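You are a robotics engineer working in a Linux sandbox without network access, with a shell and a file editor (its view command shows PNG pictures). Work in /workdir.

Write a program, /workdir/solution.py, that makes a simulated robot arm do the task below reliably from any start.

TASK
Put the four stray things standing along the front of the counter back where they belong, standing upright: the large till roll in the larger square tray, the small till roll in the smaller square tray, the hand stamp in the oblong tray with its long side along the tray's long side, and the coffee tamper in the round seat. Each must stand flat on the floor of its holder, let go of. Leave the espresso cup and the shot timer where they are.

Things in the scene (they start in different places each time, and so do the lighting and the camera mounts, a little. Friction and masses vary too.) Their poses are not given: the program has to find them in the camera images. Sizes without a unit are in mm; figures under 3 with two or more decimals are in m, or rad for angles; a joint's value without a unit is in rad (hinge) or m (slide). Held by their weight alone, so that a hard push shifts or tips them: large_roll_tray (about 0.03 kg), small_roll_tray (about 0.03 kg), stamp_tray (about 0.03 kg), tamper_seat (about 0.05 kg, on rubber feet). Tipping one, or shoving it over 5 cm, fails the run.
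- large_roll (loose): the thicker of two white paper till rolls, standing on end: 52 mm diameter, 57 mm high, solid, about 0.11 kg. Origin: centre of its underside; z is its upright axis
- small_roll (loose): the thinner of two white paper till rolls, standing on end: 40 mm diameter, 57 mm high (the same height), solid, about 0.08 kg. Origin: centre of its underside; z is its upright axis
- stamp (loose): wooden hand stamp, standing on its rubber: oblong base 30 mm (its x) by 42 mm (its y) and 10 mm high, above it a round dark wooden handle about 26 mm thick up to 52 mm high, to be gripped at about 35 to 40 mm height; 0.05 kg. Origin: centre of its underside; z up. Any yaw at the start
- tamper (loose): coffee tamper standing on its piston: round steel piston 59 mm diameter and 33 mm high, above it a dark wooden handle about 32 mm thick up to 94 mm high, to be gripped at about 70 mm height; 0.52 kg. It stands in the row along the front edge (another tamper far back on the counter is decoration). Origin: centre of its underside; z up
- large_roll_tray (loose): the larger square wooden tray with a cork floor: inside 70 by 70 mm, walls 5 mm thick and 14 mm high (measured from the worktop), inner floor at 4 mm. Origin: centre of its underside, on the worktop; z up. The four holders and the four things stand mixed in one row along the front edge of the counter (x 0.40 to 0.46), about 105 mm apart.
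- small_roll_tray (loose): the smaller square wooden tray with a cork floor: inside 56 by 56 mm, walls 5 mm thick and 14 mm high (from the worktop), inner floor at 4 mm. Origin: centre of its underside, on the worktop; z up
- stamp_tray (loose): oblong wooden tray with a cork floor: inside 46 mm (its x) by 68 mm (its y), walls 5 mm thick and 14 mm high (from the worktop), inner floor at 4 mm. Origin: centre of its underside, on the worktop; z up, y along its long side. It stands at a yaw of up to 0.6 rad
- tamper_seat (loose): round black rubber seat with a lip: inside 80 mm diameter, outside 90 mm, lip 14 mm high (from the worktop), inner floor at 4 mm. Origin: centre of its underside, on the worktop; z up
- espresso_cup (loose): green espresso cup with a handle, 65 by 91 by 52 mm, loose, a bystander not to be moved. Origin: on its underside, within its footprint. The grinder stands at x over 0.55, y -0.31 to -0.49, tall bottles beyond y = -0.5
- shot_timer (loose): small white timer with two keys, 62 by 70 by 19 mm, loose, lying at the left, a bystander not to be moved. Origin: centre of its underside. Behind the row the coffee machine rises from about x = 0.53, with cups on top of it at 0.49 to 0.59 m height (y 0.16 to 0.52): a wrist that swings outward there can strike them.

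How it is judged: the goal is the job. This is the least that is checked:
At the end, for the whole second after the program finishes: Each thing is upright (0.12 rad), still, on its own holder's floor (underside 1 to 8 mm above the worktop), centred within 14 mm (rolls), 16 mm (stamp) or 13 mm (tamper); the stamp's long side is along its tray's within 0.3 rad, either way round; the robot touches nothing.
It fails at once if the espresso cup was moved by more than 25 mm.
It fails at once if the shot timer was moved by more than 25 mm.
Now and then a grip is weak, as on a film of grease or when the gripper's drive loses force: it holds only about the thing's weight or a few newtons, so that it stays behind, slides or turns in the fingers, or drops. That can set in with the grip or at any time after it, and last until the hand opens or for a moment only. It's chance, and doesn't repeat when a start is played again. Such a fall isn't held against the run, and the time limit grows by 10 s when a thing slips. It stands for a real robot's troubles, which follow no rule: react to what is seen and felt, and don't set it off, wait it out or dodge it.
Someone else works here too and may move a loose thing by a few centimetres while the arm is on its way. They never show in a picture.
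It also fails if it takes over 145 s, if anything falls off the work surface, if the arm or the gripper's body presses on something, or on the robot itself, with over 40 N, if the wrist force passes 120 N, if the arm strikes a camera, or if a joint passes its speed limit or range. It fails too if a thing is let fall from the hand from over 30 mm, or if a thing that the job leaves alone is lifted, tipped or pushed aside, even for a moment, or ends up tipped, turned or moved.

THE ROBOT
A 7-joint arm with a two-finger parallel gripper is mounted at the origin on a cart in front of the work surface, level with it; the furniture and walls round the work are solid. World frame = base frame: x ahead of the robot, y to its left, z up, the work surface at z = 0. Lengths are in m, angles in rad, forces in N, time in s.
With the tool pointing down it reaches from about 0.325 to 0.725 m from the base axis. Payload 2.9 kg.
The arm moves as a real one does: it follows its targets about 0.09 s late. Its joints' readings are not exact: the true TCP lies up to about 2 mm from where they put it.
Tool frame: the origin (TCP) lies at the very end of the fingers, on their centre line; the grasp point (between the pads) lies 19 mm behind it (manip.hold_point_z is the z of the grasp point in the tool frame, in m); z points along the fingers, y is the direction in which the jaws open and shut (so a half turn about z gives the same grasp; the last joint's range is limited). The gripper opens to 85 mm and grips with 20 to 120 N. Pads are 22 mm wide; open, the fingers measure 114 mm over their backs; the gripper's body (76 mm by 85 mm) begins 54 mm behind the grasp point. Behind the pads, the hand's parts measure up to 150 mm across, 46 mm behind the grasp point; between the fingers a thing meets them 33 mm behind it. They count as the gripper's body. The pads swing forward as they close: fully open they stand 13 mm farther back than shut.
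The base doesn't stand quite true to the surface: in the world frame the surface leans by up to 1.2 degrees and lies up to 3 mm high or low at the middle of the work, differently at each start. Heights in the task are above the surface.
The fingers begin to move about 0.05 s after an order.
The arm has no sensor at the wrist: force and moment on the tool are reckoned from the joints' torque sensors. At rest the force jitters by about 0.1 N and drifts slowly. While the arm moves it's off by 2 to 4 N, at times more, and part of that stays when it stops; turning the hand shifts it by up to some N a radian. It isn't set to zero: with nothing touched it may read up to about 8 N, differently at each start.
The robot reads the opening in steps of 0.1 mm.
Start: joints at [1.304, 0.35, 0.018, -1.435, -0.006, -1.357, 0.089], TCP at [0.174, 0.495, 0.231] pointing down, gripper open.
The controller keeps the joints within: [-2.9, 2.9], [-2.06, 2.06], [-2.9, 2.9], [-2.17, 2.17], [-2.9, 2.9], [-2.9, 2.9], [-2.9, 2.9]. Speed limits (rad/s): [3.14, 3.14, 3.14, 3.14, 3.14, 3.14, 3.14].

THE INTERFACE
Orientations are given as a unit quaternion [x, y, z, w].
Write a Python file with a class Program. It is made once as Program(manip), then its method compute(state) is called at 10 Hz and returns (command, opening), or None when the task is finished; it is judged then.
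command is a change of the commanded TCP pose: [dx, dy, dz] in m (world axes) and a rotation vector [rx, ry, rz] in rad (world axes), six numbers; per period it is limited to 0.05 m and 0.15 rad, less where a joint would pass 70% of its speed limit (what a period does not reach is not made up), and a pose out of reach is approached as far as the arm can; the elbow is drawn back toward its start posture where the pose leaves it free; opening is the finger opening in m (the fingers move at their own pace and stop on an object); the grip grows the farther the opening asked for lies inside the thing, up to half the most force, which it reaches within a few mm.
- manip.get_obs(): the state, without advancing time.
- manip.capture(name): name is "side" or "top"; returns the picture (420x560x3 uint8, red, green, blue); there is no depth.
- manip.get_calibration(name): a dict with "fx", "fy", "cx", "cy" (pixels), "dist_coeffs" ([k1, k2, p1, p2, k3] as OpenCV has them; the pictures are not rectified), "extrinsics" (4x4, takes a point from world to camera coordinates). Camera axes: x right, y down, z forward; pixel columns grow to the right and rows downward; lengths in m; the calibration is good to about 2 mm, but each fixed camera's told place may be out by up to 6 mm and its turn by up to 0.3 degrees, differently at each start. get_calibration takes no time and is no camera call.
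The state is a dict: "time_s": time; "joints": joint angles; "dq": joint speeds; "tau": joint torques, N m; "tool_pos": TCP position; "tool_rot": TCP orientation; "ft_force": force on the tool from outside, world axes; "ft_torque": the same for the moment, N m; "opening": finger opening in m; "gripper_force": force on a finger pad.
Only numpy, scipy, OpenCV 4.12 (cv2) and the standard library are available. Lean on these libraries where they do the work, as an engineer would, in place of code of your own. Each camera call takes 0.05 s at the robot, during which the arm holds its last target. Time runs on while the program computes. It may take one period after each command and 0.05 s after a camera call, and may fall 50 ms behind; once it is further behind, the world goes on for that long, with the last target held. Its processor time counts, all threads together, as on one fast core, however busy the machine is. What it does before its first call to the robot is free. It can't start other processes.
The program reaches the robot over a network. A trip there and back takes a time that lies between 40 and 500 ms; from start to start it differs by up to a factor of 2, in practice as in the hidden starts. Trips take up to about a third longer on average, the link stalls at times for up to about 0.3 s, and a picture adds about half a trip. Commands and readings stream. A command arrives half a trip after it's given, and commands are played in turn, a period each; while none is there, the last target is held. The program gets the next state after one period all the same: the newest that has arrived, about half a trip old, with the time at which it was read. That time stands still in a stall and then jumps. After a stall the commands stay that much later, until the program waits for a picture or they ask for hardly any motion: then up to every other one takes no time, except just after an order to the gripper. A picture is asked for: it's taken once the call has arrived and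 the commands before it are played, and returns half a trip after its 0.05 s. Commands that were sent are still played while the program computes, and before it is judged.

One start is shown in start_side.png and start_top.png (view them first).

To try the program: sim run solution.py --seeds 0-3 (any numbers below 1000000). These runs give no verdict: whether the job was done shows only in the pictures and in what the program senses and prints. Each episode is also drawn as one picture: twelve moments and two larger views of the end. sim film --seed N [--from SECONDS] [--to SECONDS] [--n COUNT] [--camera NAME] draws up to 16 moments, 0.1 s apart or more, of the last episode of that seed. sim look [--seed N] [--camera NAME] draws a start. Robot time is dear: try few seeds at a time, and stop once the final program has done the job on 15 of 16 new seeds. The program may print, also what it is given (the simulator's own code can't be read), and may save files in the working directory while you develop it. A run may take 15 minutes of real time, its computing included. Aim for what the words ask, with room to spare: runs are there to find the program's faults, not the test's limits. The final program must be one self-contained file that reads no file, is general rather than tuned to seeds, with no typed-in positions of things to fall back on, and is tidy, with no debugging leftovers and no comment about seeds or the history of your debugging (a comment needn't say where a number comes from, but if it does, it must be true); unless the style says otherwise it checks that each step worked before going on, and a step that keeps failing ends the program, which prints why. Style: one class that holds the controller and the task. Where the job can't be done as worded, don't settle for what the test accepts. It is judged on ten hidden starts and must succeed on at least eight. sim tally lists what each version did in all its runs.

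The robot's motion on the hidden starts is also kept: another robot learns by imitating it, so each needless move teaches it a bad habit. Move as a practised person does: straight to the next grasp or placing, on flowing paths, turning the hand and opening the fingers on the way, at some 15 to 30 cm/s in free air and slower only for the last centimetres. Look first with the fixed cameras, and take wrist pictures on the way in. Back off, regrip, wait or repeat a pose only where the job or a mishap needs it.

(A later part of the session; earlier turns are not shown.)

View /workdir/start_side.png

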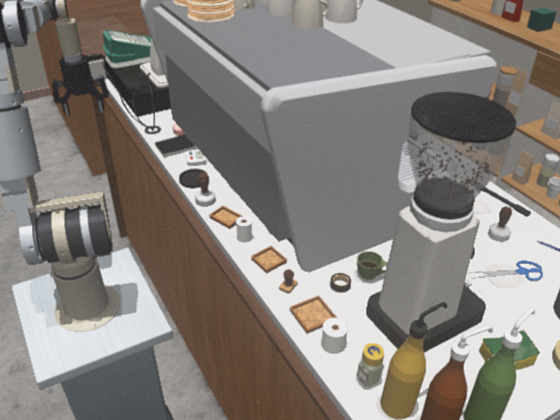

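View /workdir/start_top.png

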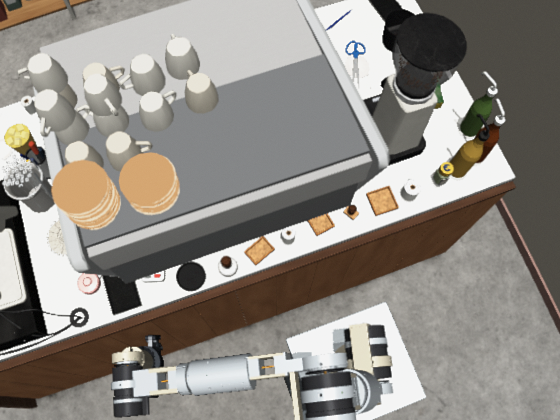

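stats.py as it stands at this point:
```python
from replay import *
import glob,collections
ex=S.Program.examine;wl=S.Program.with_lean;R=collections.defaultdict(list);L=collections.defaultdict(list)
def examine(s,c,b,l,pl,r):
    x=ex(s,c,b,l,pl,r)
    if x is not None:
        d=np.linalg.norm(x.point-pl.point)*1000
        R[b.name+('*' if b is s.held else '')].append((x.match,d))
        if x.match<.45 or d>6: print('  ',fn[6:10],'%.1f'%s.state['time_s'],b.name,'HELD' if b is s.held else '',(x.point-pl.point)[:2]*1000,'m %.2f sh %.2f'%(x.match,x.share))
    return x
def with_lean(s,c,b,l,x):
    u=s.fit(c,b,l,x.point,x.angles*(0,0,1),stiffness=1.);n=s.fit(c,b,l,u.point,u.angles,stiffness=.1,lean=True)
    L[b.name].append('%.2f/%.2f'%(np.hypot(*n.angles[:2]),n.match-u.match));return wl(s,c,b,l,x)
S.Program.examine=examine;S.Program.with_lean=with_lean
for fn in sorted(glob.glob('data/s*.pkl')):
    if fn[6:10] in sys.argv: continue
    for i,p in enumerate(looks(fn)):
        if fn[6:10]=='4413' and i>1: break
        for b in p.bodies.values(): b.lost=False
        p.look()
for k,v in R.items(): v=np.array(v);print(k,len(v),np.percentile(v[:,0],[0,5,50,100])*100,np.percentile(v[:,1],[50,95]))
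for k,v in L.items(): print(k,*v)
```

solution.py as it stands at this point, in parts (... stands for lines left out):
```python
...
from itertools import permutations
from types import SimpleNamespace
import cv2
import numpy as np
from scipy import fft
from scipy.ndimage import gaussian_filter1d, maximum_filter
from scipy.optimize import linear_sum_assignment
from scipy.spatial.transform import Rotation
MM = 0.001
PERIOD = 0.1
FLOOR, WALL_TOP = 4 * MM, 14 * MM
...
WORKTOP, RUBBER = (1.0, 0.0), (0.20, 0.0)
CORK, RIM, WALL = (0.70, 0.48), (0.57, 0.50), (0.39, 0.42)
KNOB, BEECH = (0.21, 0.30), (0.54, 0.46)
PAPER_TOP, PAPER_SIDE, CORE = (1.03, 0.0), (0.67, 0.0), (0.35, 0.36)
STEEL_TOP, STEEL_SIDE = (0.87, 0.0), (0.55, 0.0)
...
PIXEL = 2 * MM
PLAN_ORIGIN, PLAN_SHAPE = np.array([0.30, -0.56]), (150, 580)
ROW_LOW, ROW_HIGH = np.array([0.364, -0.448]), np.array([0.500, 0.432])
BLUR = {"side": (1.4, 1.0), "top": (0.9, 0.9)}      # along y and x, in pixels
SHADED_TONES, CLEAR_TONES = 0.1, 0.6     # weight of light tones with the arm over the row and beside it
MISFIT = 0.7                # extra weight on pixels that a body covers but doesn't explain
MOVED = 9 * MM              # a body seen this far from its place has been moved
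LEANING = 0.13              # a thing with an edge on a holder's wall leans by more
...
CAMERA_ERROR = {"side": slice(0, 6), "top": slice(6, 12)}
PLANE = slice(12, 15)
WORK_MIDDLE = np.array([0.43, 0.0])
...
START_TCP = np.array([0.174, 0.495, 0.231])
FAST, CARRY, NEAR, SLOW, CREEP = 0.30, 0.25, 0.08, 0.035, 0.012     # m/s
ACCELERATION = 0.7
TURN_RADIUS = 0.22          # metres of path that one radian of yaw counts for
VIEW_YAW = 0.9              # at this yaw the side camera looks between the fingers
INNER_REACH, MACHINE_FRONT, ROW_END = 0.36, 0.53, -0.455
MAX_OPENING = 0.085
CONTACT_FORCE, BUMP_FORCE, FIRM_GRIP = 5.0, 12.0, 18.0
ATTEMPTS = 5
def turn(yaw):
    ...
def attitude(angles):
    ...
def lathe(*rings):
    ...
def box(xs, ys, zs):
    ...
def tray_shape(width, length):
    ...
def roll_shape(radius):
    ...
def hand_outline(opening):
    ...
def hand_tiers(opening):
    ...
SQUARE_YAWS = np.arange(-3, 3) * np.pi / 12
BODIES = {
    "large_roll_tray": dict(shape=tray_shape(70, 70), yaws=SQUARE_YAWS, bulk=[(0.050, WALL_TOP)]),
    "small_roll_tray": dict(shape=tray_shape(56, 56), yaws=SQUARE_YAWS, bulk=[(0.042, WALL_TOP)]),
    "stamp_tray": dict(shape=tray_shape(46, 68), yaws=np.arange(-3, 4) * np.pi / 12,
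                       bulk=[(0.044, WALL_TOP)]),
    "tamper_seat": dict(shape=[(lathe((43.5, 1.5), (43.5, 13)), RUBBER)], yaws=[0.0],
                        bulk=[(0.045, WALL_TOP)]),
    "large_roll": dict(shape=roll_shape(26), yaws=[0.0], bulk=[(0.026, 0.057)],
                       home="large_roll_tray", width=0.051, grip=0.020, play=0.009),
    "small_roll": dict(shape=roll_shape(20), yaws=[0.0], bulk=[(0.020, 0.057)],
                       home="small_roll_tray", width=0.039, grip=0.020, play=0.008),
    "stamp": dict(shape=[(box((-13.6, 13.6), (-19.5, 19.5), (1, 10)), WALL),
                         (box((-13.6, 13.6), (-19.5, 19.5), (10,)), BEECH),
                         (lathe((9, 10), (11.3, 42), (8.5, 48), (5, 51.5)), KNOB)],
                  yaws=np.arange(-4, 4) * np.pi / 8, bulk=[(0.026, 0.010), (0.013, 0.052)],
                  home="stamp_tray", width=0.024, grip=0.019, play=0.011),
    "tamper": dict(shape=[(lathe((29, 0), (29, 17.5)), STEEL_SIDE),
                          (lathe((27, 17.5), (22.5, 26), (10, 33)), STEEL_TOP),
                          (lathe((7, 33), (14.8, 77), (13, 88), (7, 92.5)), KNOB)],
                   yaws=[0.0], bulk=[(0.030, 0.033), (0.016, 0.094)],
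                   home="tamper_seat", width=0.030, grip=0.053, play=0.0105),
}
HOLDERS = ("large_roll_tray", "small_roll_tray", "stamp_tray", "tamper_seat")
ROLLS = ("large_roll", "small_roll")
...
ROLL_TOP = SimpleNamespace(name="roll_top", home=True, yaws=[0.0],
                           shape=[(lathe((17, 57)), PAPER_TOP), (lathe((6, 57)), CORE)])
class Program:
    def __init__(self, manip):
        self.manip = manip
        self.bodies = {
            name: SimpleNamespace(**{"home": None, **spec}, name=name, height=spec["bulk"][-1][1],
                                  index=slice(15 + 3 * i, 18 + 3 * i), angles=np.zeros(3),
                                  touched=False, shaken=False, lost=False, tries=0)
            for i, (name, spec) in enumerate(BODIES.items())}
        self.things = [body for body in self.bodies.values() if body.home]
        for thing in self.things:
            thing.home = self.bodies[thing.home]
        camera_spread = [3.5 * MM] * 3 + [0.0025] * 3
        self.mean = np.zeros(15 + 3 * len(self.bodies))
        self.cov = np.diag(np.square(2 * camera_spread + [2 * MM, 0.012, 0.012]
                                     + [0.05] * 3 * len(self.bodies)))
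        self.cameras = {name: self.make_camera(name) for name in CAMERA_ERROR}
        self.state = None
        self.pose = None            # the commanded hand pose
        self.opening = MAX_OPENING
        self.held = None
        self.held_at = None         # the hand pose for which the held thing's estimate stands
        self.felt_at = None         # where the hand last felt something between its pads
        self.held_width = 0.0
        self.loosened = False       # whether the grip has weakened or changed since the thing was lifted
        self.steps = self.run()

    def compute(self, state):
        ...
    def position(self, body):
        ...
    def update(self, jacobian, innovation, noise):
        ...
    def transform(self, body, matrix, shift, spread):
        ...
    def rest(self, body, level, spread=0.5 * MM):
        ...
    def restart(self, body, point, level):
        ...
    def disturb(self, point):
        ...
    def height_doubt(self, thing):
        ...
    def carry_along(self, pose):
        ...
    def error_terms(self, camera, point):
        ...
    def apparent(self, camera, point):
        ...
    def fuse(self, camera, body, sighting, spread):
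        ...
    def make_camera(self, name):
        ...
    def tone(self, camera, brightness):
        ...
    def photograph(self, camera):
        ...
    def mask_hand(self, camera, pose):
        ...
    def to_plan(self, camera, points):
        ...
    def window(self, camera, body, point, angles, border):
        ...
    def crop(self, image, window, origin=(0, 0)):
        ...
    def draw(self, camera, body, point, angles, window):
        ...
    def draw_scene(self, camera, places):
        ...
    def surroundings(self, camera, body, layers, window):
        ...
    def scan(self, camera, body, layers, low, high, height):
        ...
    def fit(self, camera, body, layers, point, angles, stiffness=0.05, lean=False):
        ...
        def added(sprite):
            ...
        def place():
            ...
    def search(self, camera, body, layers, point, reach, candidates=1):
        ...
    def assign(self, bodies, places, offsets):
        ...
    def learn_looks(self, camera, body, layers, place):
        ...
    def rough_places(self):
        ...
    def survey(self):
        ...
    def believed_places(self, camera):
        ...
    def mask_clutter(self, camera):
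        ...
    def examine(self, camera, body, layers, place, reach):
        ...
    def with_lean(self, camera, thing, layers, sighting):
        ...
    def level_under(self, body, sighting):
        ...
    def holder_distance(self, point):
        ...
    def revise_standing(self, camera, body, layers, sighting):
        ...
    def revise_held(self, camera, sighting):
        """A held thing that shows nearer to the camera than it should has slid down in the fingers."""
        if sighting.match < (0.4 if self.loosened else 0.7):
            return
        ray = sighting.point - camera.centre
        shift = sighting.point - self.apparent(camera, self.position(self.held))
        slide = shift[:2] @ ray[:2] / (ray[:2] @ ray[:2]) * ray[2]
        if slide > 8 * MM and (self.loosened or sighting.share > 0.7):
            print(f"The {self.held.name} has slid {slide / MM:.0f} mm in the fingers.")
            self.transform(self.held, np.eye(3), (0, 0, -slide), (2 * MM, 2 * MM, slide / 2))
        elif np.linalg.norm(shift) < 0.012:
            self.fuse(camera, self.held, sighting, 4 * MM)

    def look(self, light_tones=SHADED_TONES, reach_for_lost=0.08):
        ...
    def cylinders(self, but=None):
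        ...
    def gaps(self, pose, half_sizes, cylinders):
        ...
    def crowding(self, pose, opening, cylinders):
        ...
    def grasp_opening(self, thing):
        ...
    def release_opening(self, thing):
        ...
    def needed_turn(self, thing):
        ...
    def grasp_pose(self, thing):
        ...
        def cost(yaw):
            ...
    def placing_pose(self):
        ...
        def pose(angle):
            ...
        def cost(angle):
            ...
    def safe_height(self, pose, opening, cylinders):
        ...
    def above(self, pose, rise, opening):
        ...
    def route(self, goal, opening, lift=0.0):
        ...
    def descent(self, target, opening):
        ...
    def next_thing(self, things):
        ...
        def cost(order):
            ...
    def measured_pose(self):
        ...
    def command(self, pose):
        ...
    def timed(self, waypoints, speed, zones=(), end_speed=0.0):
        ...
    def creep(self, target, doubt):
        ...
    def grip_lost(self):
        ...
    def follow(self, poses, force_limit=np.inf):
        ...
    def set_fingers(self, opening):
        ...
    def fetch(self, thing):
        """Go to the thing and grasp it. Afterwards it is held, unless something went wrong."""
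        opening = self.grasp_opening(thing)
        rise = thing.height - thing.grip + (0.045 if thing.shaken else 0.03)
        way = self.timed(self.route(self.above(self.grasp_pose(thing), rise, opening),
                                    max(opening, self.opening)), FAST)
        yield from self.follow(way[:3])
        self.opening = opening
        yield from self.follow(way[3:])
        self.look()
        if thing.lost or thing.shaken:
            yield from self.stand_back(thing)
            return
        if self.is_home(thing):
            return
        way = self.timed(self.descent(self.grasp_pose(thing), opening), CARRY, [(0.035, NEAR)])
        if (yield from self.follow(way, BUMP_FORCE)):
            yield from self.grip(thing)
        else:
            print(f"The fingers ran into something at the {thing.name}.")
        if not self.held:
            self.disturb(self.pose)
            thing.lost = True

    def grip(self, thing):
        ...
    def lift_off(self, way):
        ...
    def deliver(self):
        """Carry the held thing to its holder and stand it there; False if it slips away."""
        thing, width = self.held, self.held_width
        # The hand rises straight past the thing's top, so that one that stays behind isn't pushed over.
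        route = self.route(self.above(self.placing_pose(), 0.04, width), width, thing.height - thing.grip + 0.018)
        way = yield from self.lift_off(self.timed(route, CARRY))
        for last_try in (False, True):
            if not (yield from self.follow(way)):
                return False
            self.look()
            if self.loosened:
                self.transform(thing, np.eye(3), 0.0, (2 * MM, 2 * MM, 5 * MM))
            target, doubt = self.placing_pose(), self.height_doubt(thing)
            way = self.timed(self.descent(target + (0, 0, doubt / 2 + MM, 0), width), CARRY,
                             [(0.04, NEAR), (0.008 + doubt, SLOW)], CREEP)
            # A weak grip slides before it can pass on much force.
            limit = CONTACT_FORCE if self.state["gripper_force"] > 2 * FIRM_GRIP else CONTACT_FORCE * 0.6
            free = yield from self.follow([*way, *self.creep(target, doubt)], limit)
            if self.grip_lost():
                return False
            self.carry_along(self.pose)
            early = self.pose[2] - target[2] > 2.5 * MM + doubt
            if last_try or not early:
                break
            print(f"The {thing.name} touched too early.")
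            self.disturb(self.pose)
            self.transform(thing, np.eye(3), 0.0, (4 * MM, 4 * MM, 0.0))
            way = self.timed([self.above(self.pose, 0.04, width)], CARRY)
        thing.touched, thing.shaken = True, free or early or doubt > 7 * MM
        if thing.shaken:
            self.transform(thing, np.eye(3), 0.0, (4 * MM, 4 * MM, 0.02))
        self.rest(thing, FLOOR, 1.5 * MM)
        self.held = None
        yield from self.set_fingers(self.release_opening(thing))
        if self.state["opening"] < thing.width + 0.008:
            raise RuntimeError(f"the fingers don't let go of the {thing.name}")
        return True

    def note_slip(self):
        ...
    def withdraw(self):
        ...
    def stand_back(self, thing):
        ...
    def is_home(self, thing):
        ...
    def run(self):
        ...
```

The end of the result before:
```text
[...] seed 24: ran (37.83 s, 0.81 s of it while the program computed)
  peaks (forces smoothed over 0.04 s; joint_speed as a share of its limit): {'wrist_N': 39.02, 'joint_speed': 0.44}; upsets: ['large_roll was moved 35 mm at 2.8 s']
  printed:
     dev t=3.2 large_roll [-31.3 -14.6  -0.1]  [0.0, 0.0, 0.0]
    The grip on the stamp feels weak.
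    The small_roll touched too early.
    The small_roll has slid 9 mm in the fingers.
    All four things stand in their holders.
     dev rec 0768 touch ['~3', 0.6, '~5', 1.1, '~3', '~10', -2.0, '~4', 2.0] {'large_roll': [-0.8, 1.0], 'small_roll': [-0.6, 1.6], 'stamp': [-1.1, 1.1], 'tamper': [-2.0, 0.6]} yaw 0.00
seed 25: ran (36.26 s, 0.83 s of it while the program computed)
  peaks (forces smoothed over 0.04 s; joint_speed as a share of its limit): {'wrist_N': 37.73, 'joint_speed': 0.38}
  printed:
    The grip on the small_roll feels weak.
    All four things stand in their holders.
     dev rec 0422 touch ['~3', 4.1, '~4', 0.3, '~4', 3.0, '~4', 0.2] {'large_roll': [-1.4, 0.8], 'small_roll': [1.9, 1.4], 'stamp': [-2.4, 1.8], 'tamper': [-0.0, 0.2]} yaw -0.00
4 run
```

```bash
cd /workdir && export OMP_NUM_THREADS=1; python3 replay.py 7310 n | grep -E 'look|HELD|slid'; cp a.png b.png; python3 replay.py 0768 n | grep -E 'look|HELD|slid|small'; python3 replay.py 0768 l 18 30 | cut -c1-150
```

View /workdir/a.png

```text
look 2.9 [ 437.9   42.9   81.4 1030. ]
look 6.6 [ 445.6 -280.3   68.3 1372. ]
              stamp hidden HELD
              stamp hidden HELD
look 10.2 [ 423.7 -366.8   93.7 1200. ]
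look 14.5 [ 422.4  139.8   62.  1204.1]
         large_roll [ -3.3 -11.5] m 1.02 sh 1.00 g 120/80 ang [0.0, 0.0, 0.01] HELD
         large_roll [-0.1 -0.1] m 1.02 sh 1.00 g 119/120 ang [0.0, 0.0, 0.01] HELD
The large_roll has slid 9 mm in the fingers.
look 18.6 [ 419.9  244.5  119.5 1000. ]
look 22.3 [ 449.7  -64.2   99.  1004.2]
             tamper hidden HELD
look 26.0 [ 442.7 -166.2   90.1 1005.7]
look 30.9 [ 422.5  357.5   58.  1008.1]
         small_roll [ -0.3 -13.8] m 0.95 sh 0.98 g 46/13 ang [0.0, 0.0, 0.01] HELD
         small_roll [ 0.1 -0.8] m 0.93 sh 0.98 g 46/46 ang [0.0, 0.0, 0.01] HELD
The small_roll has slid 9 mm in the fingers.
look 34.7 [ 421.5  358.1  105.  1017.8]
look 3.0 [ 436.8   44.3  123.3 1200. ]
    small_roll_tray [0.2 0.2] m 1.06 sh 0.96 g 199/199 ang [0.0, 0.0, -0.22] 
         small_roll [0.5 0.4] m 0.91 sh 1.00 g 3/3 ang [0.0, 0.0, 0.0] 
    small_roll_tray [0.3 0.5] m 1.05 sh 1.00 g 205/205 ang [0.0, 0.0, -0.22] 
look 5.9 [ 420.2  152.3   98.1 1198.8]
    small_roll_tray [0.2 0.4] m 1.01 sh 1.00 g 198/198 ang [0.0, 0.0, -0.22] 
         small_roll [0.5 0.4] m 0.93 sh 1.00 g 3/3 ang [0.0, 0.0, 0.0] 
             tamper [-4.8 -0.2] m 0.79 sh 0.70 g 54/41 ang [0.0, 0.0, 0.0] HELD
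look 9.7 [403.9 252.1  84.5 426.6]
    small_roll_tray [0.2 0.4] m 1.01 sh 1.00 g 197/196 ang [0.0, 0.0, -0.22] 
         small_roll [0.5 0.3] m 0.87 sh 1.00 g 3/3 ang [0.0, 0.0, 0.0] 
look 15.9 [ 451.1 -277.2   57.7 1573.8]
    small_roll_tray [0.3 0.2] m 1.02 sh 0.99 g 198/198 ang [0.0, 0.0, -0.23] 
         small_roll [0.4 0.4] m 0.91 sh 1.00 g 3/3 ang [0.0, 0.0, 0.0] 
              stamp hidden HELD
look 19.2 [ 437.3 -376.6   80.9 1000. ]
    small_roll_tray [0.2 0.3] m 1.01 sh 1.00 g 197/197 ang [0.0, 0.0, -0.22] 
         small_roll [0.9 0.2] m 0.85 sh 1.00 g 3/2 ang [0.0, 0.0, 0.0] 
look 22.8 [ 448.9  -54.8   61.7 1002.2]
    small_roll_tray [0.4 0.6] m 0.84 sh 0.90 g 148/148 ang [0.0, 0.0, -0.22] 
         small_roll [-0.2 -0.2] m 1.02 sh 0.83 g 13/13 ang [0.0, 0.0, 0.0] HELD
look 24.7 [ 449.3  -54.9   68.8 1002.7]
    small_roll_tray [0.4 0.7] m 0.68 sh 0.90 g 119/119 ang [0.0, 0.0, -0.22] touched
         small_roll [-6.4 -8.4] m 1.01 sh 0.94 g 27/15 ang [0.0, 0.0, 0.0] HELD
    small_roll_tray [0.4 0.8] m 0.83 sh 0.81 g 132/132 ang [0.0, 0.0, -0.22] touched
         small_roll [-0.2 -0.2] m 1.00 sh 0.94 g 27/27 ang [0.0, 0.0, 0.0] HELD
The small_roll has slid 9 mm in the fingers.
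look 28.7 [ 399.2 -177.    83.2 1004.5]
    small_roll_tray hidden 
         small_roll hidden touched
look 33.6 [ 421.7  359.1   68.1 1006. ]
    small_roll_tray [0.2 0.3] m 1.03 sh 0.49 g 98/98 ang [0.0, 0.0, -0.22] 
         large_roll [-1.1 -3. ] m 0.91 sh 0.98 g 28/25 ang [0.0, 0.0, 0.0] HELD
         small_roll [-0.7  1.7] m 1.00 sh 1.00 g 77/75 ang [0.0, 0.0, 0.0] touched
   lean small_roll [0.01, -0.01, 0.0] m 1.00 -> 1.00
look 36.2 [ 421.9  359.8  105.  1008.5]
    small_roll_tray [0.1 0.3] m 1.04 sh 0.50 g 102/102 ang [0.0, 0.0, -0.22] 
         small_roll [-0.2  0.1] m 1.00 sh 1.00 g 77/77 ang [0.0, 0.0, 0.0] 
18.01 cmd [ 451.1 -277.3   32.4 1573.7] 48 meas [ 451.2 -277.    17.1] op 48.0 gf 0.0 [-0.3 -0.6  0.6] None
18.09 cmd [ 451.  -277.5   48.9 1572.3] 48 meas [ 450.7 -276.8   17.3] op 48.0 gf 0.0 [-0.1 -0.3  0.1] None
18.21 cmd [ 450.8 -279.4   61.7 1561.1] 77 meas [ 448.5 -275.7   22.3] op 48.0 gf 0.0 [-0.   0.2 -0.8] None
18.31 cmd [ 450.1 -284.3   68.1 1533.1] 77 meas [ 446.8 -274.9   34.1] op 48.0 gf 0.0 [ 0.4 -0.3 -1.4] None
18.41 cmd [ 448.8 -293.8   71.1 1478. ] 77 meas [ 448.3 -276.    50. ] op 55.1 gf 0.0 [ 0.6 -0.6  0.4] None
18.51 cmd [ 446.9 -307.7   72.8 1397.9] 77 meas [ 449.5 -278.1   61.5] op 69.5 gf 0.0 [1.  0.7 0.9] None
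18.61 cmd [ 444.4 -325.3   74.9 1296.4] 77 meas [ 449.4 -285.3   68.1] op 76.9 gf 0.0 [ 1.5  0.9 -0.9] None
18.71 cmd [ 441.9 -343.2   77.  1192.9] 77 meas [ 448.4 -297.2   74.5] op 77.1 gf 0.0 [ 1.2 -0.2  1.2] None
18.81 cmd [ 439.9 -357.8   78.7 1108.5] 77 meas [ 446.5 -311.9   77.2] op 77.1 gf 0.0 [ 0.7 -0.6  0.6] None
18.91 cmd [ 438.5 -368.2   79.9 1048.2] 77 meas [ 443.8 -329.6   79.5] op 77.1 gf 0.0 [-0.7  0.3  0.7] None
19.01 cmd [ 437.6 -374.4   80.6 1012.3] 77 meas [ 441.1 -346.7   81.4] op 77.1 gf 0.0 [0.1 0.1 0.7] None
19.09 cmd [ 437.3 -376.6   80.9 1000. ] 77 meas [ 439.2 -358.4   82.7] op 77.1 gf 0.0 [-0.4  0.6  0.8] None
19.21 cmd [ 437.3 -376.6   77.8 1000. ] 77 meas [ 437.1 -370.3   84.1] op 77.1 gf 0.0 [0.  0.1 0.9] None
19.49 cmd [ 437.3 -376.6   69.  1000. ] 77 meas [ 435.3 -378.2   82.6] op 77.1 gf 0.0 [-0.3  0.6  1.2] None
19.57 cmd [ 437.3 -376.6   55.5 1000. ] 77 meas [ 436.4 -376.7   81.5] op 77.1 gf 0.0 [ 0.2 -0.3  1.7] None
19.69 cmd [ 437.3 -376.6   46.1 1000. ] 77 meas [ 440.8 -376.3   77.3] op 77.1 gf 0.0 [ 0.6 -0.9  2.1] None
19.79 cmd [ 437.3 -376.6   38.7 1000. ] 77 meas [ 440.9 -376.3   66. ] op 77.1 gf 0.0 [-0.2 -0.5  1.8] None
19.89 cmd [ 437.3 -376.6   31.3 1000. ] 77 meas [ 439.1 -375.9   53.2] op 77.1 gf 0.0 [-0.4  0.5  1.1] None
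19.99 cmd [ 437.3 -376.6   24.  1000. ] 77 meas [ 438.3 -376.1   44. ] op 77.1 gf 0.0 [ 0.3 -0.   1.8] None
20.08 cmd [ 437.3 -376.6   16.9 1000. ] 77 meas [ 438.  -376.3   37.2] op 77.1 gf 0.0 [0.1 0.2 1.2] None
20.19 cmd [ 437.3 -376.6   13.9 1000. ] 77 meas [ 437.6 -376.4   29.1] op 77.1 gf 0.0 [-0.2 -0.4  1.6] None
20.29 cmd [ 437.3 -376.6   13.9 1000. ] 17 meas [ 437.5 -376.3   21.8] op 77.1 gf 0.0 [-0.1 -0.5  2.1] None
20.39 cmd [ 437.3 -376.6   13.9 1000. ] 17 meas [ 437.2 -376.1   16.2] op 77.1 gf 0.0 [-0.4  0.   0.8] None
20.49 cmd [ 437.3 -376.6   13.9 1000. ] 17 meas [ 437.2 -376.2   14.3] op 69.0 gf 0.0 [0.1 0.4 0.9] None
20.58 cmd [ 437.3 -376.6   13.9 1000. ] 17 meas [ 437.3 -376.3   13.9] op 55.8 gf 0.0 [0.3 0.5 0.8] None
20.69 cmd [ 437.3 -376.6   13.9 1000. ] 17 meas [ 437.3 -376.3   13.5] op 39.3 gf 28.1 [ 0.6  2.8 21.3] None
20.79 cmd [ 437.3 -376.6   17.4 1000. ] 17 meas [ 437.5 -376.5   13.7] op 38.8 gf 60.8 [ 0.2  1.3 10.5] small_roll
20.89 cmd [ 437.3 -376.5   27.8 1000. ] 17 meas [ 437.5 -376.5   13.7] op 38.8 gf 60.8 [ 0.1  1.1 11.7] small_roll
20.98 cmd [ 437.3 -376.3   45.1 1000. ] 17 meas [ 437.5 -376.5   13.7] op 38.8 gf 61.0 [0.2 0.5 9.4] small_roll
21.09 cmd [ 437.4 -373.6   61.6 1000. ] 17 meas [ 435.9 -375.    16.3] op 38.8 gf 60.3 [ 0.   0.5 -2.3] small_roll
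21.12 cmd [ 437.7 -365.5   72.2 1000.1] 17 meas [ 435.3 -374.5   18.4] op 38.8 gf 60.3 [ 0.2  0.3 -2.1] small_roll
21.12 cmd [ 438.3 -349.1   81.6 1000.2] 17 meas [ 435.3 -374.5   18.4] op 38.8 gf 60.3 [ 0.2  0.3 -2.1] small_roll
21.38 cmd [ 439.1 -326.5   91.  1000.3] 17 meas [ 436.2 -375.2   43.1] op 38.8 gf 60.3 [-0.4 -0.  -2. ] small_roll
21.49 cmd [ 440.  -302.5   95.2 1000.5] 17 meas [ 435.1 -373.7   48.3] op 38.8 gf 60.3 [ 0.3 -0.  -2.1] small_roll
21.59 cmd [ 440.9 -277.6   96.  1000.7] 17 meas [ 435.6 -372.9   63.7] op 38.8 gf 60.3 [-0.2  0.2 -0.9] small_roll
21.68 cmd [ 441.8 -252.7   96.5 1000.8] 17 meas [ 436.4 -368.6   76.2] op 38.8 gf 60.3 [ 1.2 -1.7 -0.5] small_roll
21.79 cmd [ 442.7 -227.8   97.  1001. ] 17 meas [ 438.4 -348.    86.7] op 38.8 gf 60.3 [ 1.4  0.7 -1.1] small_roll
21.88 cmd [ 443.6 -202.9   97.2 1001.2] 17 meas [ 442.7 -322.9   94.1] op 38.8 gf 60.3 [ 0.7 -0.7  0.1] small_roll
21.99 cmd [ 444.5 -178.1   97.2 1001.4] 17 meas [ 443.8 -294.6   98.2] op 38.8 gf 60.3 [ 0.4 -0.8 -0.1] small_roll
22.08 cmd [ 445.3 -153.2   96.5 1001.5] 17 meas [ 444.4 -271.9   99. ] op 38.8 gf 60.3 [ 1.4 -1.9 -0.1] small_roll
22.19 cmd [ 446.2 -129.    91.1 1001.7] 17 meas [ 445.3 -244.5   99.6] op 38.8 gf 60.3 [0.3 0.3 0.6] small_roll
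22.28 cmd [ 447.  -105.8   82.2 1001.9] 17 meas [ 445.5 -222.6  100.2] op 38.8 gf 60.3 [ 0.5 -0.  -0.7] small_roll
22.38 cmd [ 447.8  -83.8   73.4 1002. ] 17 meas [ 446.1 -198.1  100.5] op 38.8 gf 60.3 [-1.  -0.1 -0.5] small_roll
22.49 cmd [ 448.4  -67.7   66.9 1002.1] 17 meas [ 447.2 -171.   100.3] op 38.8 gf 60.3 [ 0.7 -0.2  0.7] small_roll
22.59 cmd [ 448.8  -58.1   63.  1002.2] 17 meas [ 448.4 -146.4   98.3] op 38.8 gf 60.3 [-0.   0.   0.8] small_roll
22.69 cmd [ 448.9  -54.8   61.7 1002.2] 17 meas [ 449.3 -122.4   92. ] op 38.8 gf 60.3 [-0.1 -1.   1. ] small_roll
22.79 cmd [ 448.9  -54.8   58.7 1002.3] 17 meas [450.1 -99.3  84.1] op 38.8 gf 60.3 [-0.   0.4 -0.2] small_roll
23.32 cmd [ 449.1  -54.9   51.5 1002.5] 17 meas [449.8 -54.   63.5] op 38.8 gf 60.2 [1.  0.1 0.9] small_roll
23.42 cmd [ 449.2  -54.9   44.1 1002.6] 17 meas [449.7 -53.9  61.3] op 38.8 gf 60.2 [-0.1  0.6  1.2] small_roll
23.51 cmd [ 449.2  -54.9   36.9 1002.7] 17 meas [449.8 -53.8  56.6] op 38.8 gf 60.2 [0.2 0.3 1.6] small_roll
23.61 cmd [ 449.2  -54.9   33.2 1002.7] 17 meas [449.5 -54.6  49.3] op 38.8 gf 60.2 [-0.5  0.9  0.8] small_roll
23.72 cmd [ 449.2  -54.9   29.9 1002.7] 17 meas [449.4 -55.2  41.3] op 38.8 gf 60.2 [1.5 0.2 0.7] small_roll
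23.82 cmd [ 449.2  -54.9   26.7 1002.7] 17 meas [449.2 -55.   35.6] op 38.8 gf 60.2 [0.3 0.6 0.5] small_roll
23.91 cmd [ 449.3  -54.9   24.3 1002.7] 17 meas [449.3 -54.9  32.3] op 39.2 gf 32.7 [0.2 1.  0.9] small_roll
24.02 cmd [ 449.3  -54.9   23.3 1002.7] 17 meas [449.4 -54.8  29.3] op 38.6 gf 56.2 [1.3 1.  0.8] small_roll
24.12 cmd [ 449.3  -54.9   28.8 1002.7] 17 meas [449.3 -54.9  28.3] op 38.6 gf 62.7 [-3.4  3.4 26.4] small_roll
24.21 cmd [ 449.3  -54.9   32.  1002.7] 17 meas [449.4 -54.9  28.2] op 38.6 gf 64.0 [-6.9  4.8 39.5] small_roll
24.31 cmd [ 449.3  -54.9   41.6 1002.7] 17 meas [449.3 -54.9  28.2] op 38.6 gf 64.2 [-5.8  4.7 38.2] small_roll
24.42 cmd [ 449.3  -54.9   56.  1002.7] 17 meas [449.3 -54.9  28.4] op 38.6 gf 62.1 [-0.   1.6 11.7] small_roll
24.51 cmd [ 449.3  -54.9   65.6 1002.7] 17 meas [444.8 -54.5  29.7] op 38.6 gf 60.7 [ 0.6 -0.2 -1.7] small_roll
24.62 cmd [ 449.3  -54.9   68.8 1002.7] 17 meas [444.8 -54.6  41.5] op 38.6 gf 60.7 [-0.   0.8 -0.5] small_roll
24.71 cmd [ 449.3  -54.8   65.5 1003.1] 17 meas [447.4 -54.6  54. ] op 38.6 gf 60.7 [ 1.1  0.6 -1. ] small_roll
25.08 cmd [ 449.5  -54.5   57.9 1003.9] 17 meas [448.8 -54.7  68.3] op 38.6 gf 60.7 [ 0.7 -0.2 -0.4] small_roll
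25.18 cmd [ 449.5  -54.3   52.9 1004.2] 17 meas [448.9 -54.7  68.3] op 38.6 gf 60.7 [ 0.  -0.2  0. ] small_roll
25.28 cmd [ 449.6  -54.3   49.5 1004.3] 17 meas [452.1 -54.4  66.2] op 38.6 gf 60.6 [-0.3 -0.3  0.7] small_roll
25.37 cmd [ 449.6  -54.2   46.1 1004.4] 17 meas [452.9 -54.   60.8] op 38.6 gf 60.6 [ 0.4 -0.9  0.1] small_roll
25.48 cmd [ 449.6  -54.2   42.8 1004.4] 17 meas [451.5 -54.   54. ] op 38.6 gf 60.6 [ 0.1 -0.2  0.9] small_roll
25.58 cmd [ 449.6  -54.2   39.4 1004.5] 17 meas [450.8 -53.9  49.6] op 38.6 gf 60.6 [-0.2  0.5  0.5] small_roll
25.68 cmd [ 449.6  -54.2   36.8 1004.5] 17 meas [450.3 -53.9  45.7] op 38.6 gf 60.6 [-0.4  0.2  0.9] small_roll
25.77 cmd [ 449.6  -54.2   35.8 1004.5] 17 meas [450.  -53.9  42.2] op 38.6 gf 60.6 [-0.1  0.5  2.3] small_roll
25.88 cmd [ 449.6  -54.2   34.6 1004.5] 17 meas [449.8 -53.9  39. ] op 38.6 gf 60.6 [ 0.8 -0.5  2.3] small_roll
25.98 cmd [ 449.6  -54.2   33.4 1004.5] 17 meas [449.6 -53.9  36.9] op 38.6 gf 60.6 [-0.2  0.6  2.2] small_roll
26.08 cmd [ 449.6  -54.2   32.2 1004.5] 17 meas [449.7 -53.9  35.6] op 38.6 gf 60.6 [0.3 0.3 2. ] small_roll
26.18 cmd [ 449.6  -54.2   31.  1004.5] 17 meas [449.7 -53.9  34.5] op 38.6 gf 60.6 [0.5 0.1 2.3] small_roll
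26.28 cmd [ 449.6  -54.2   29.8 1004.5] 17 meas [449.7 -53.9  33.2] op 38.6 gf 60.6 [ 0.6 -0.1  1.3] small_roll
26.38 cmd [ 449.6  -54.2   28.9 1004.5] 17 meas [449.6 -53.9  32. ] op 38.6 gf 60.6 [1.  0.1 0.8] small_roll
26.48 cmd [ 449.6  -54.2   28.9 1004.5] 17 meas [449.6 -53.9  30.8] op 38.6 gf 60.6 [ 0.2 -0.1  0.9] small_roll
26.57 cmd [ 449.6  -54.2   28.9 1004.5] 17 meas [449.6 -53.9  29.9] op 38.6 gf 60.6 [0.4 0.1 1.3] small_roll
26.68 cmd [ 449.6  -54.2   28.9 1004.5] 17 meas [449.6 -53.9  29.2] op 38.6 gf 60.6 [ 0.5 -0.   1. ] small_roll
26.77 cmd [ 449.6  -54.2   27.9 1004.5] 17 meas [449.5 -53.9  29.2] op 38.6 gf 60.6 [ 0.5 -0.2  0.9] small_roll
26.88 cmd [ 449.6  -54.2   26.7 1004.5] 17 meas [449.4 -53.9  29.1] op 38.6 gf 60.6 [ 0.5 -0.1  1.1] small_roll
26.98 cmd [ 449.6  -54.2   25.5 1004.5] 17 meas [449.5 -53.9  28.8] op 38.6 gf 60.6 [0.5 0.2 0.6] small_roll
27.08 cmd [ 449.6  -54.2   29.  1004.5] 17 meas [449.5 -54.   28.5] op 38.6 gf 61.1 [-0.   0.8 10.1] small_roll
27.18 cmd [ 449.6  -54.2   29.  1004.5] 63 meas [449.5 -54.   28.4] op 38.6 gf 62.1 [-2.3  2.  19.9] None
27.27 cmd [ 449.6  -54.2   29.  1004.5] 63 meas [449.5 -54.   28.4] op 38.6 gf 62.3 [-1.8  1.9 19.9] None
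27.38 cmd [ 449.6  -54.2   29.  1004.5] 63 meas [449.  -53.9  27.6] op 46.9 gf 0.0 [-0.1  0.3  0. ] None
27.48 cmd [ 449.6  -54.2   32.4 1004.5] 63 meas [449.5 -54.   27.9] op 61.5 gf 0.0 [-0.7 -0.2  1.4] None
27.58 cmd [ 449.6  -54.2   42.4 1004.5] 63 meas [448.6 -54.   28. ] op 63.0 gf 0.0 [-0.  -0.3  2.2] None
27.68 cmd [ 449.4  -54.8   58.3 1004.5] 63 meas [447.8 -53.9  28. ] op 63.0 gf 0.0 [ 0.6 -0.2  0.5] None
27.70 cmd [ 448.   -58.    70.1 1004.5] 85 meas [447.4 -53.8  28.3] op 63.0 gf 0.0 [ 0.8 -0.2  0.2] None
27.70 cmd [ 444.8  -65.8   75.8 1004.5] 85 meas [447.4 -53.8  28.3] op 63.0 gf 0.0 [ 0.8 -0.2  0.2] None
27.98 cmd [ 438.8  -80.5   78.1 1004.5] 85 meas [448.7 -53.6  41.5] op 63.0 gf 0.0 [-1.5 -0.1  0.1] None
28.08 cmd [ 430.2 -101.5   79.3 1004.5] 85 meas [447.8 -53.5  47.9] op 63.0 gf 0.0 [-0.9  0.9 -1. ] None
28.18 cmd [ 419.5 -127.5   80.7 1004.5] 85 meas [448.7 -54.3  61.9] op 71.1 gf 0.0 [1.  0.7 0. ] None
28.28 cmd [ 410.6 -149.1   81.8 1004.5] 85 meas [447.3 -58.3  71.8] op 84.0 gf 0.0 [ 0.2  1.  -0.6] None
28.38 cmd [ 404.3 -164.6   82.6 1004.5] 85 meas [444.  -69.2  77.2] op 85.0 gf 0.0 [-0.2  1.9 -0.2] None
28.48 cmd [ 400.5 -173.8   83.1 1004.5] 85 meas [440.5 -85.7  80.7] op 85.0 gf 0.0 [0.7 2.2 1.2] None
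28.56 cmd [ 399.2 -177.    83.2 1004.5] 85 meas [ 433.3 -104.7   82.1] op 85.0 gf 0.0 [ 1.3  1.5 -0. ] None
28.68 cmd [ 399.2 -177.    80.2 1004.5] 85 meas [ 420.5 -136.1   83.8] op 85.0 gf 0.0 [1.1 0.4 0.9] None
29.12 cmd [ 399.2 -177.    71.3 1004.5] 85 meas [ 400.  -178.3   84.4] op 85.0 gf 0.0 [0.8 0.5 1. ] None
29.32 cmd [ 399.2 -177.    57.8 1004.5] 85 meas [ 400.7 -174.4   83.9] op 85.0 gf 0.0 [0.5 0.6 0.5] None
29.42 cmd [ 399.2 -177.    48.4 1004.5] 85 meas [ 399.2 -175.3   83. ] op 85.0 gf 0.0 [0.3 0.8 0.6] None
29.52 cmd [ 399.2 -177.    41.1 1004.5] 85 meas [ 400.1 -175.3   77.7] op 85.0 gf 0.0 [0.5 0.9 1.5] None
29.62 cmd [ 399.2 -177.    33.7 1004.5] 85 meas [ 399.5 -176.1   64.4] op 85.0 gf 0.0 [-0.6  0.9  0.1] None
29.73 cmd [ 399.2 -177.    26.3 1004.5] 85 meas [ 399.3 -176.3   53.3] op 85.0 gf 0.0 [-0.2  0.6  0.9] None
29.82 cmd [ 399.2 -177.    19.3 1004.5] 85 meas [ 399.3 -176.5   44.6] op 85.0 gf 0.0 [-0.2  1.4  1.5] None
29.93 cmd [ 399.2 -177.    16.2 1004.5] 85 meas [ 399.3 -176.6   36.8] op 85.0 gf 0.0 [0.3 1.3 0.9] None
```

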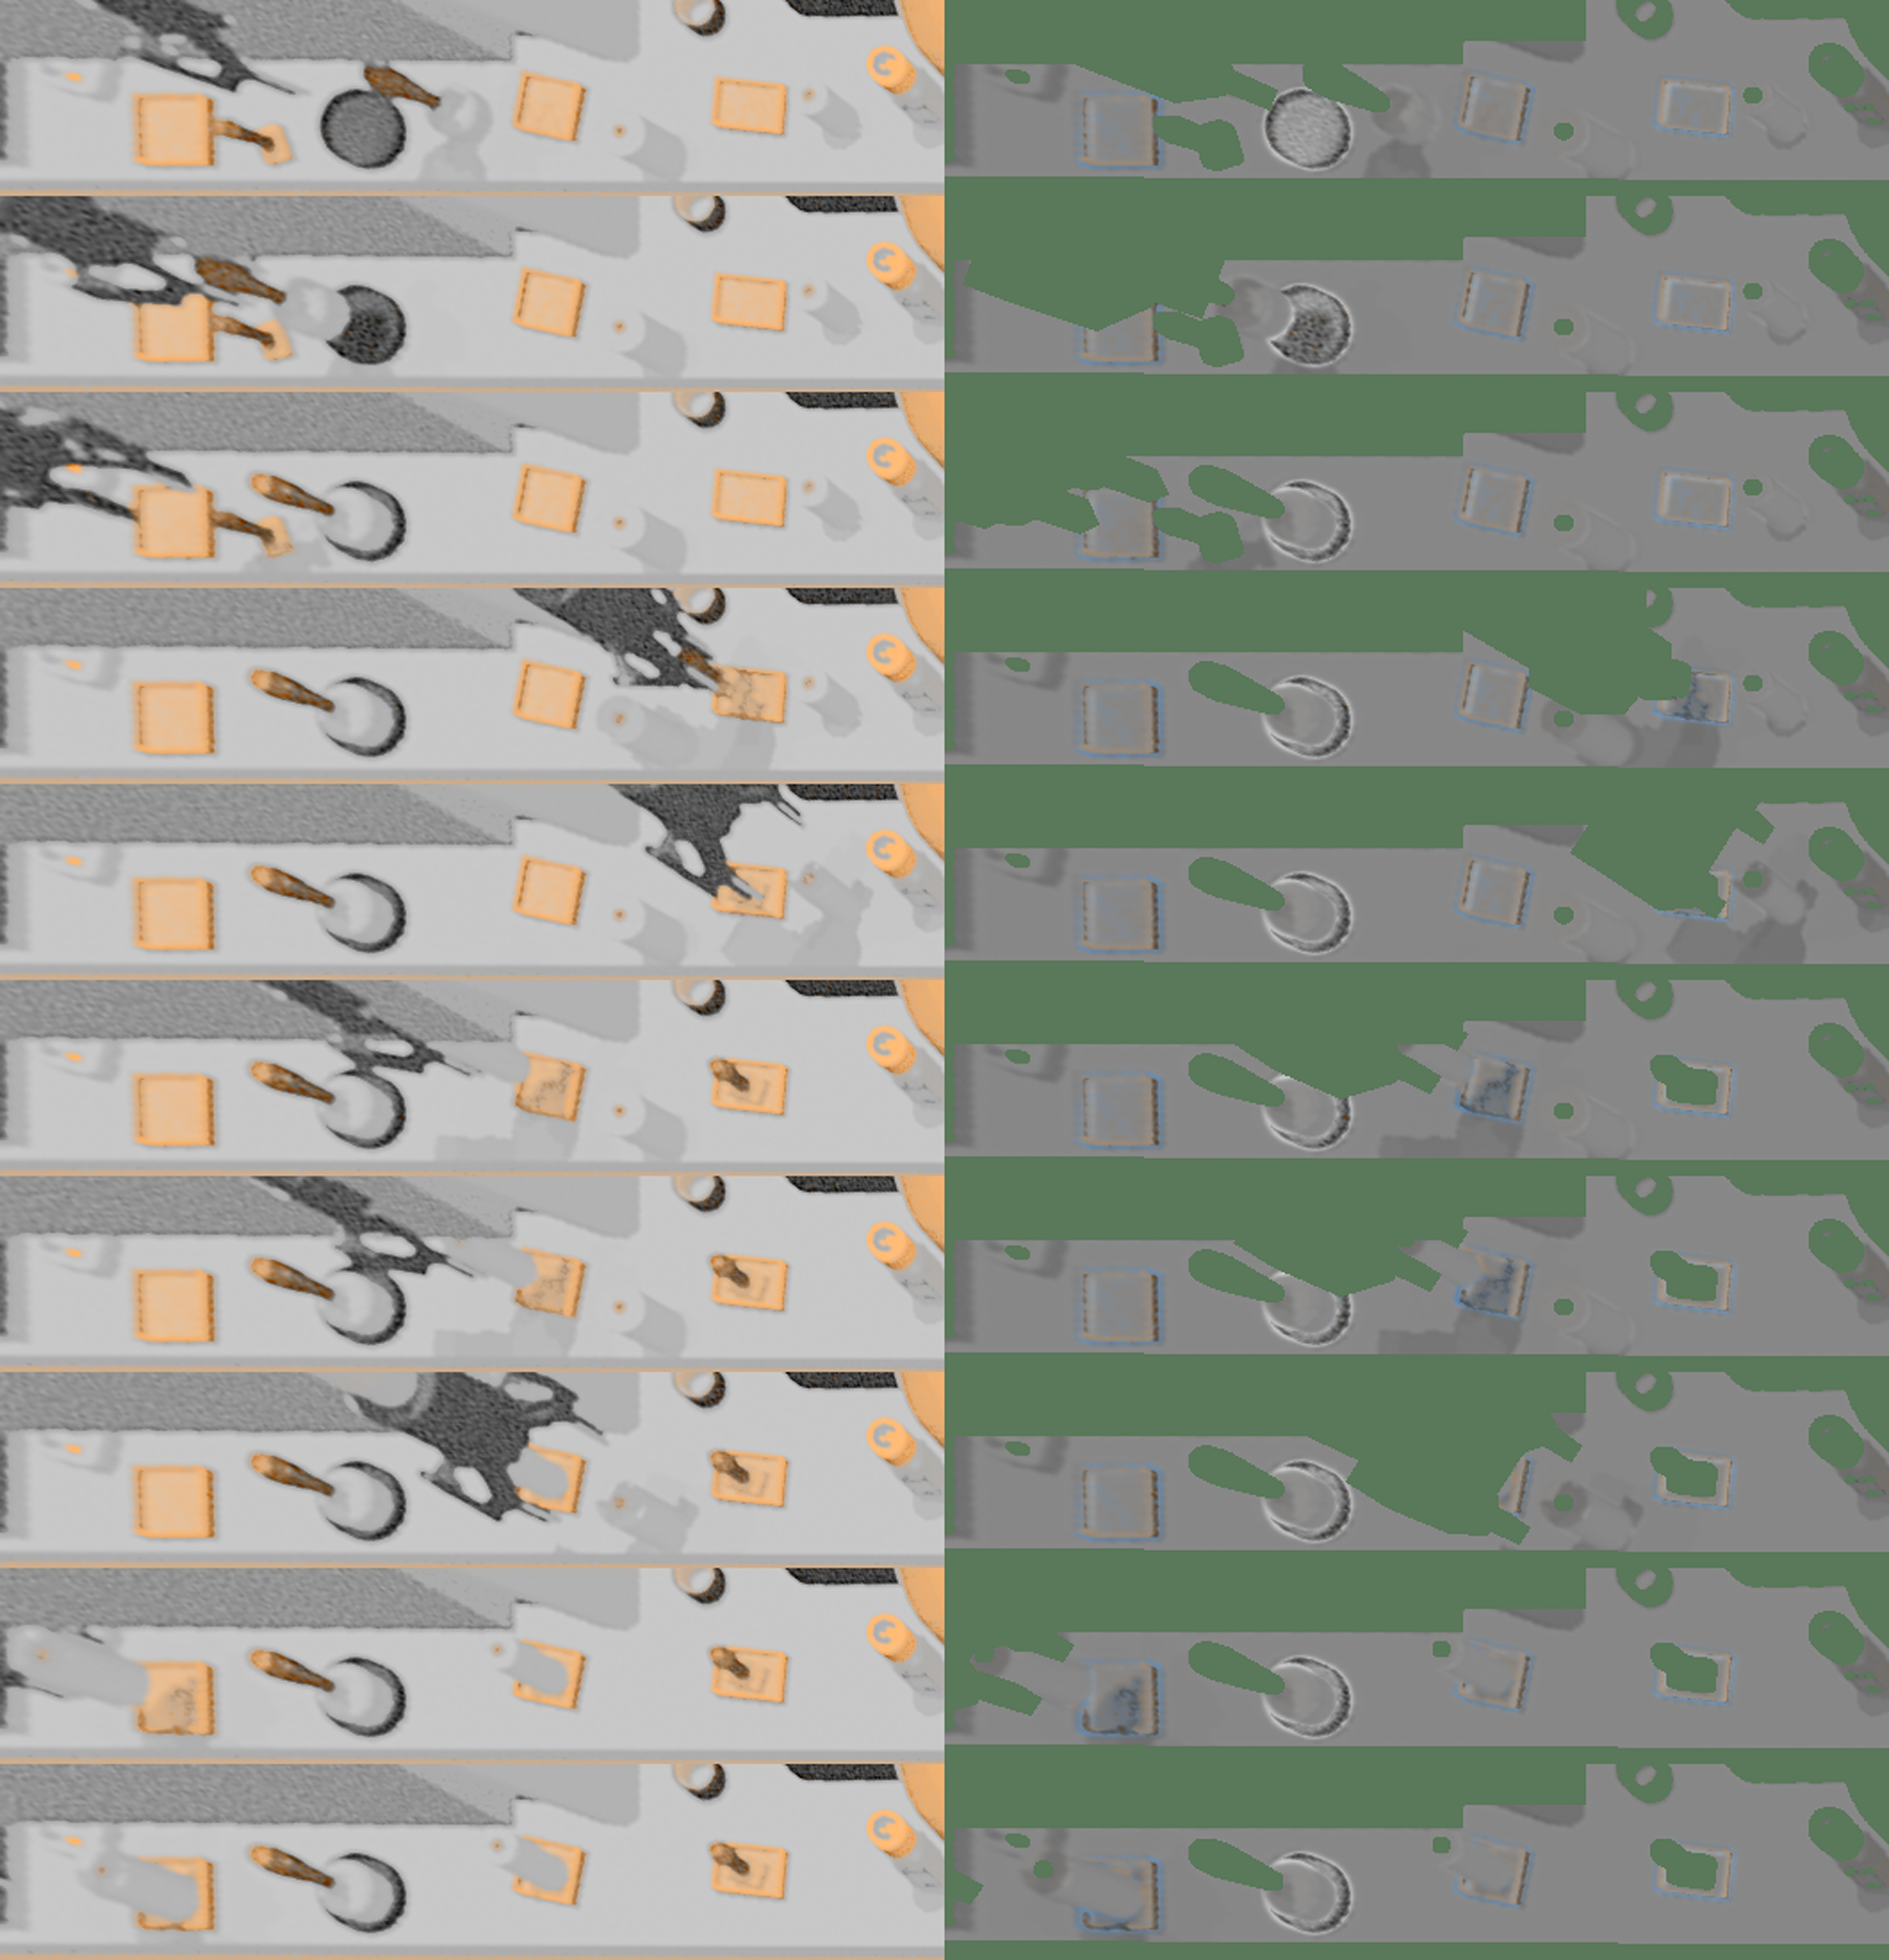

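```bash
cd /workdir && export OMP_NUM_THREADS=1; python3 - <<'E'
s=open('solution.py').read()
def rep(a,b):
    global s
    assert s.count(a)==1,(s.count(a),a)
    s=s.replace(a,b)
rep('''        if slide > 8 * MM and (self.loosened or sighting.share > 0.7):
''','''        if (self.loosened and slide > 8 * MM) or (sighting.share > 0.7 and slide > 13 * MM):
''')
rep('''            self.disturb(self.pose)
            self.transform(thing, np.eye(3), 0.0, (4 * MM, 4 * MM, 0.0))
''','''            self.disturb(self.pose)
            self.transform(thing, np.eye(3), 0.0, (3 * MM, 3 * MM, 0.0))
            self.loosened = True
''')
rep("# whether the grip has weakened or changed since the thing was lifted","# whether the thing may have shifted in the fingers since it was lifted")
open('solution.py','w').write(s)
import pickle,glob,numpy as np
n=0
for f in sorted(glob.glob('data/s*.pkl')):
    log=pickle.load(open(f,'rb'))['log'];seg=[]
    for e in log+[(None,None,None,None)]:
        if e[3]: seg.append(e)
        elif seg:
            n+=1
            gf=np.array([x[0]['gripper_force'] for x in seg]);z=np.array([x[0]['tool_pos'][2] for x in seg]);op=np.array([x[0]['opening'] for x in seg])
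            bad=np.where(gf<48)[0]
            if len(bad): print(f[6:10],seg[0][3],len(seg),'first',bad[0],'dz %.0f'%((z[bad[0]]-z[0])*1000),'n',len(bad),gf[bad[0]:bad[0]+8].round().tolist(),(op[bad[0]:bad[0]+8]*1000).round(1).tolist())
            seg=[]
print(n)
E
```

```text
0219 large_roll 37 first 9 dz 94 n 28 [27.0, 24.0, 24.0, 23.0, 23.0, 23.0, 23.0, 23.0] [51.4, 51.4, 51.4, 51.4, 51.4, 51.4, 51.4, 51.4]
0422 large_roll 27 first 17 dz 39 n 1 [7.0, 62.0, 62.0, 62.0, 62.0, 62.0, 62.0, 62.0] [51.8, 50.7, 50.7, 50.7, 50.7, 50.7, 50.7, 50.7]
0422 small_roll 55 first 1 dz -1 n 11 [22.0, 17.0, 17.0, 17.0, 17.0, 17.0, 0.0, 0.0] [39.4, 39.6, 39.6, 39.6, 39.6, 39.6, 46.7, 58.9]
0529 stamp 37 first 1 dz -1 n 9 [8.0, 2.0, 2.0, 2.0, 0.0, 0.0, 0.0, 0.0] [25.5, 26.1, 26.1, 26.1, 30.8, 44.4, 48.0, 43.2]
0529 tamper 45 first 1 dz -0 n 9 [17.0, 14.0, 14.0, 14.0, 0.0, 0.0, 0.0, 0.0] [31.0, 31.3, 31.3, 31.3, 34.8, 52.0, 54.0, 50.5]
0529 small_roll 41 first 1 dz -0 n 13 [33.0, 7.0, 6.0, 6.0, 5.0, 5.0, 6.0, 0.0] [39.2, 39.8, 39.8, 39.8, 39.8, 39.8, 39.8, 45.7]
0768 stamp 60 first 2 dz -0 n 10 [6.0, 2.0, 2.0, 3.0, 3.0, 0.0, 0.0, 0.0] [25.6, 26.0, 26.0, 25.9, 25.9, 34.2, 47.5, 48.0]
0768 small_roll 57 first 27 dz 19 n 1 [33.0, 56.0, 63.0, 64.0, 64.0, 62.0, 61.0, 61.0] [39.2, 38.6, 38.6, 38.6, 38.6, 38.6, 38.6, 38.6]
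2095 small_roll 9 first 1 dz -1 n 8 [46.0, 5.0, 5.0, 4.0, 2.0, 0.0, 0.0, 0.0] [39.1, 39.8, 39.9, 39.9, 39.8, 32.8, 18.4, 17.0]
2095 small_roll 41 first 1 dz -0 n 40 [29.0, 22.0, 22.0, 22.0, 22.0, 22.0, 22.0, 22.0] [39.3, 39.4, 39.4, 39.4, 39.4, 39.4, 39.4, 39.4]
4413 stamp 9 first 1 dz -0 n 8 [14.0, 3.0, 3.0, 1.0, 0.0, 0.0, 0.0, 0.0] [25.1, 26.0, 26.0, 26.0, 23.6, 8.7, 2.0, 2.0]
6399 small_roll 38 first 1 dz -0 n 11 [25.0, 4.0, 3.0, 3.0, 3.0, 3.0, 0.0, 0.0] [39.4, 39.9, 39.9, 39.9, 39.9, 39.9, 44.6, 59.2]
7271 large_roll 9 first 2 dz -1 n 7 [7.0, 4.0, 3.0, 2.0, 0.0, 0.0, 0.0] [51.9, 51.9, 51.9, 51.6, 38.1, 29.0, 29.0]
7271 stamp 37 first 2 dz -0 n 2 [8.0, 4.0, 59.0, 59.0, 59.0, 59.0, 59.0, 59.0] [25.5, 25.9, 23.7, 23.7, 23.7, 23.7, 23.7, 23.7]
81
```

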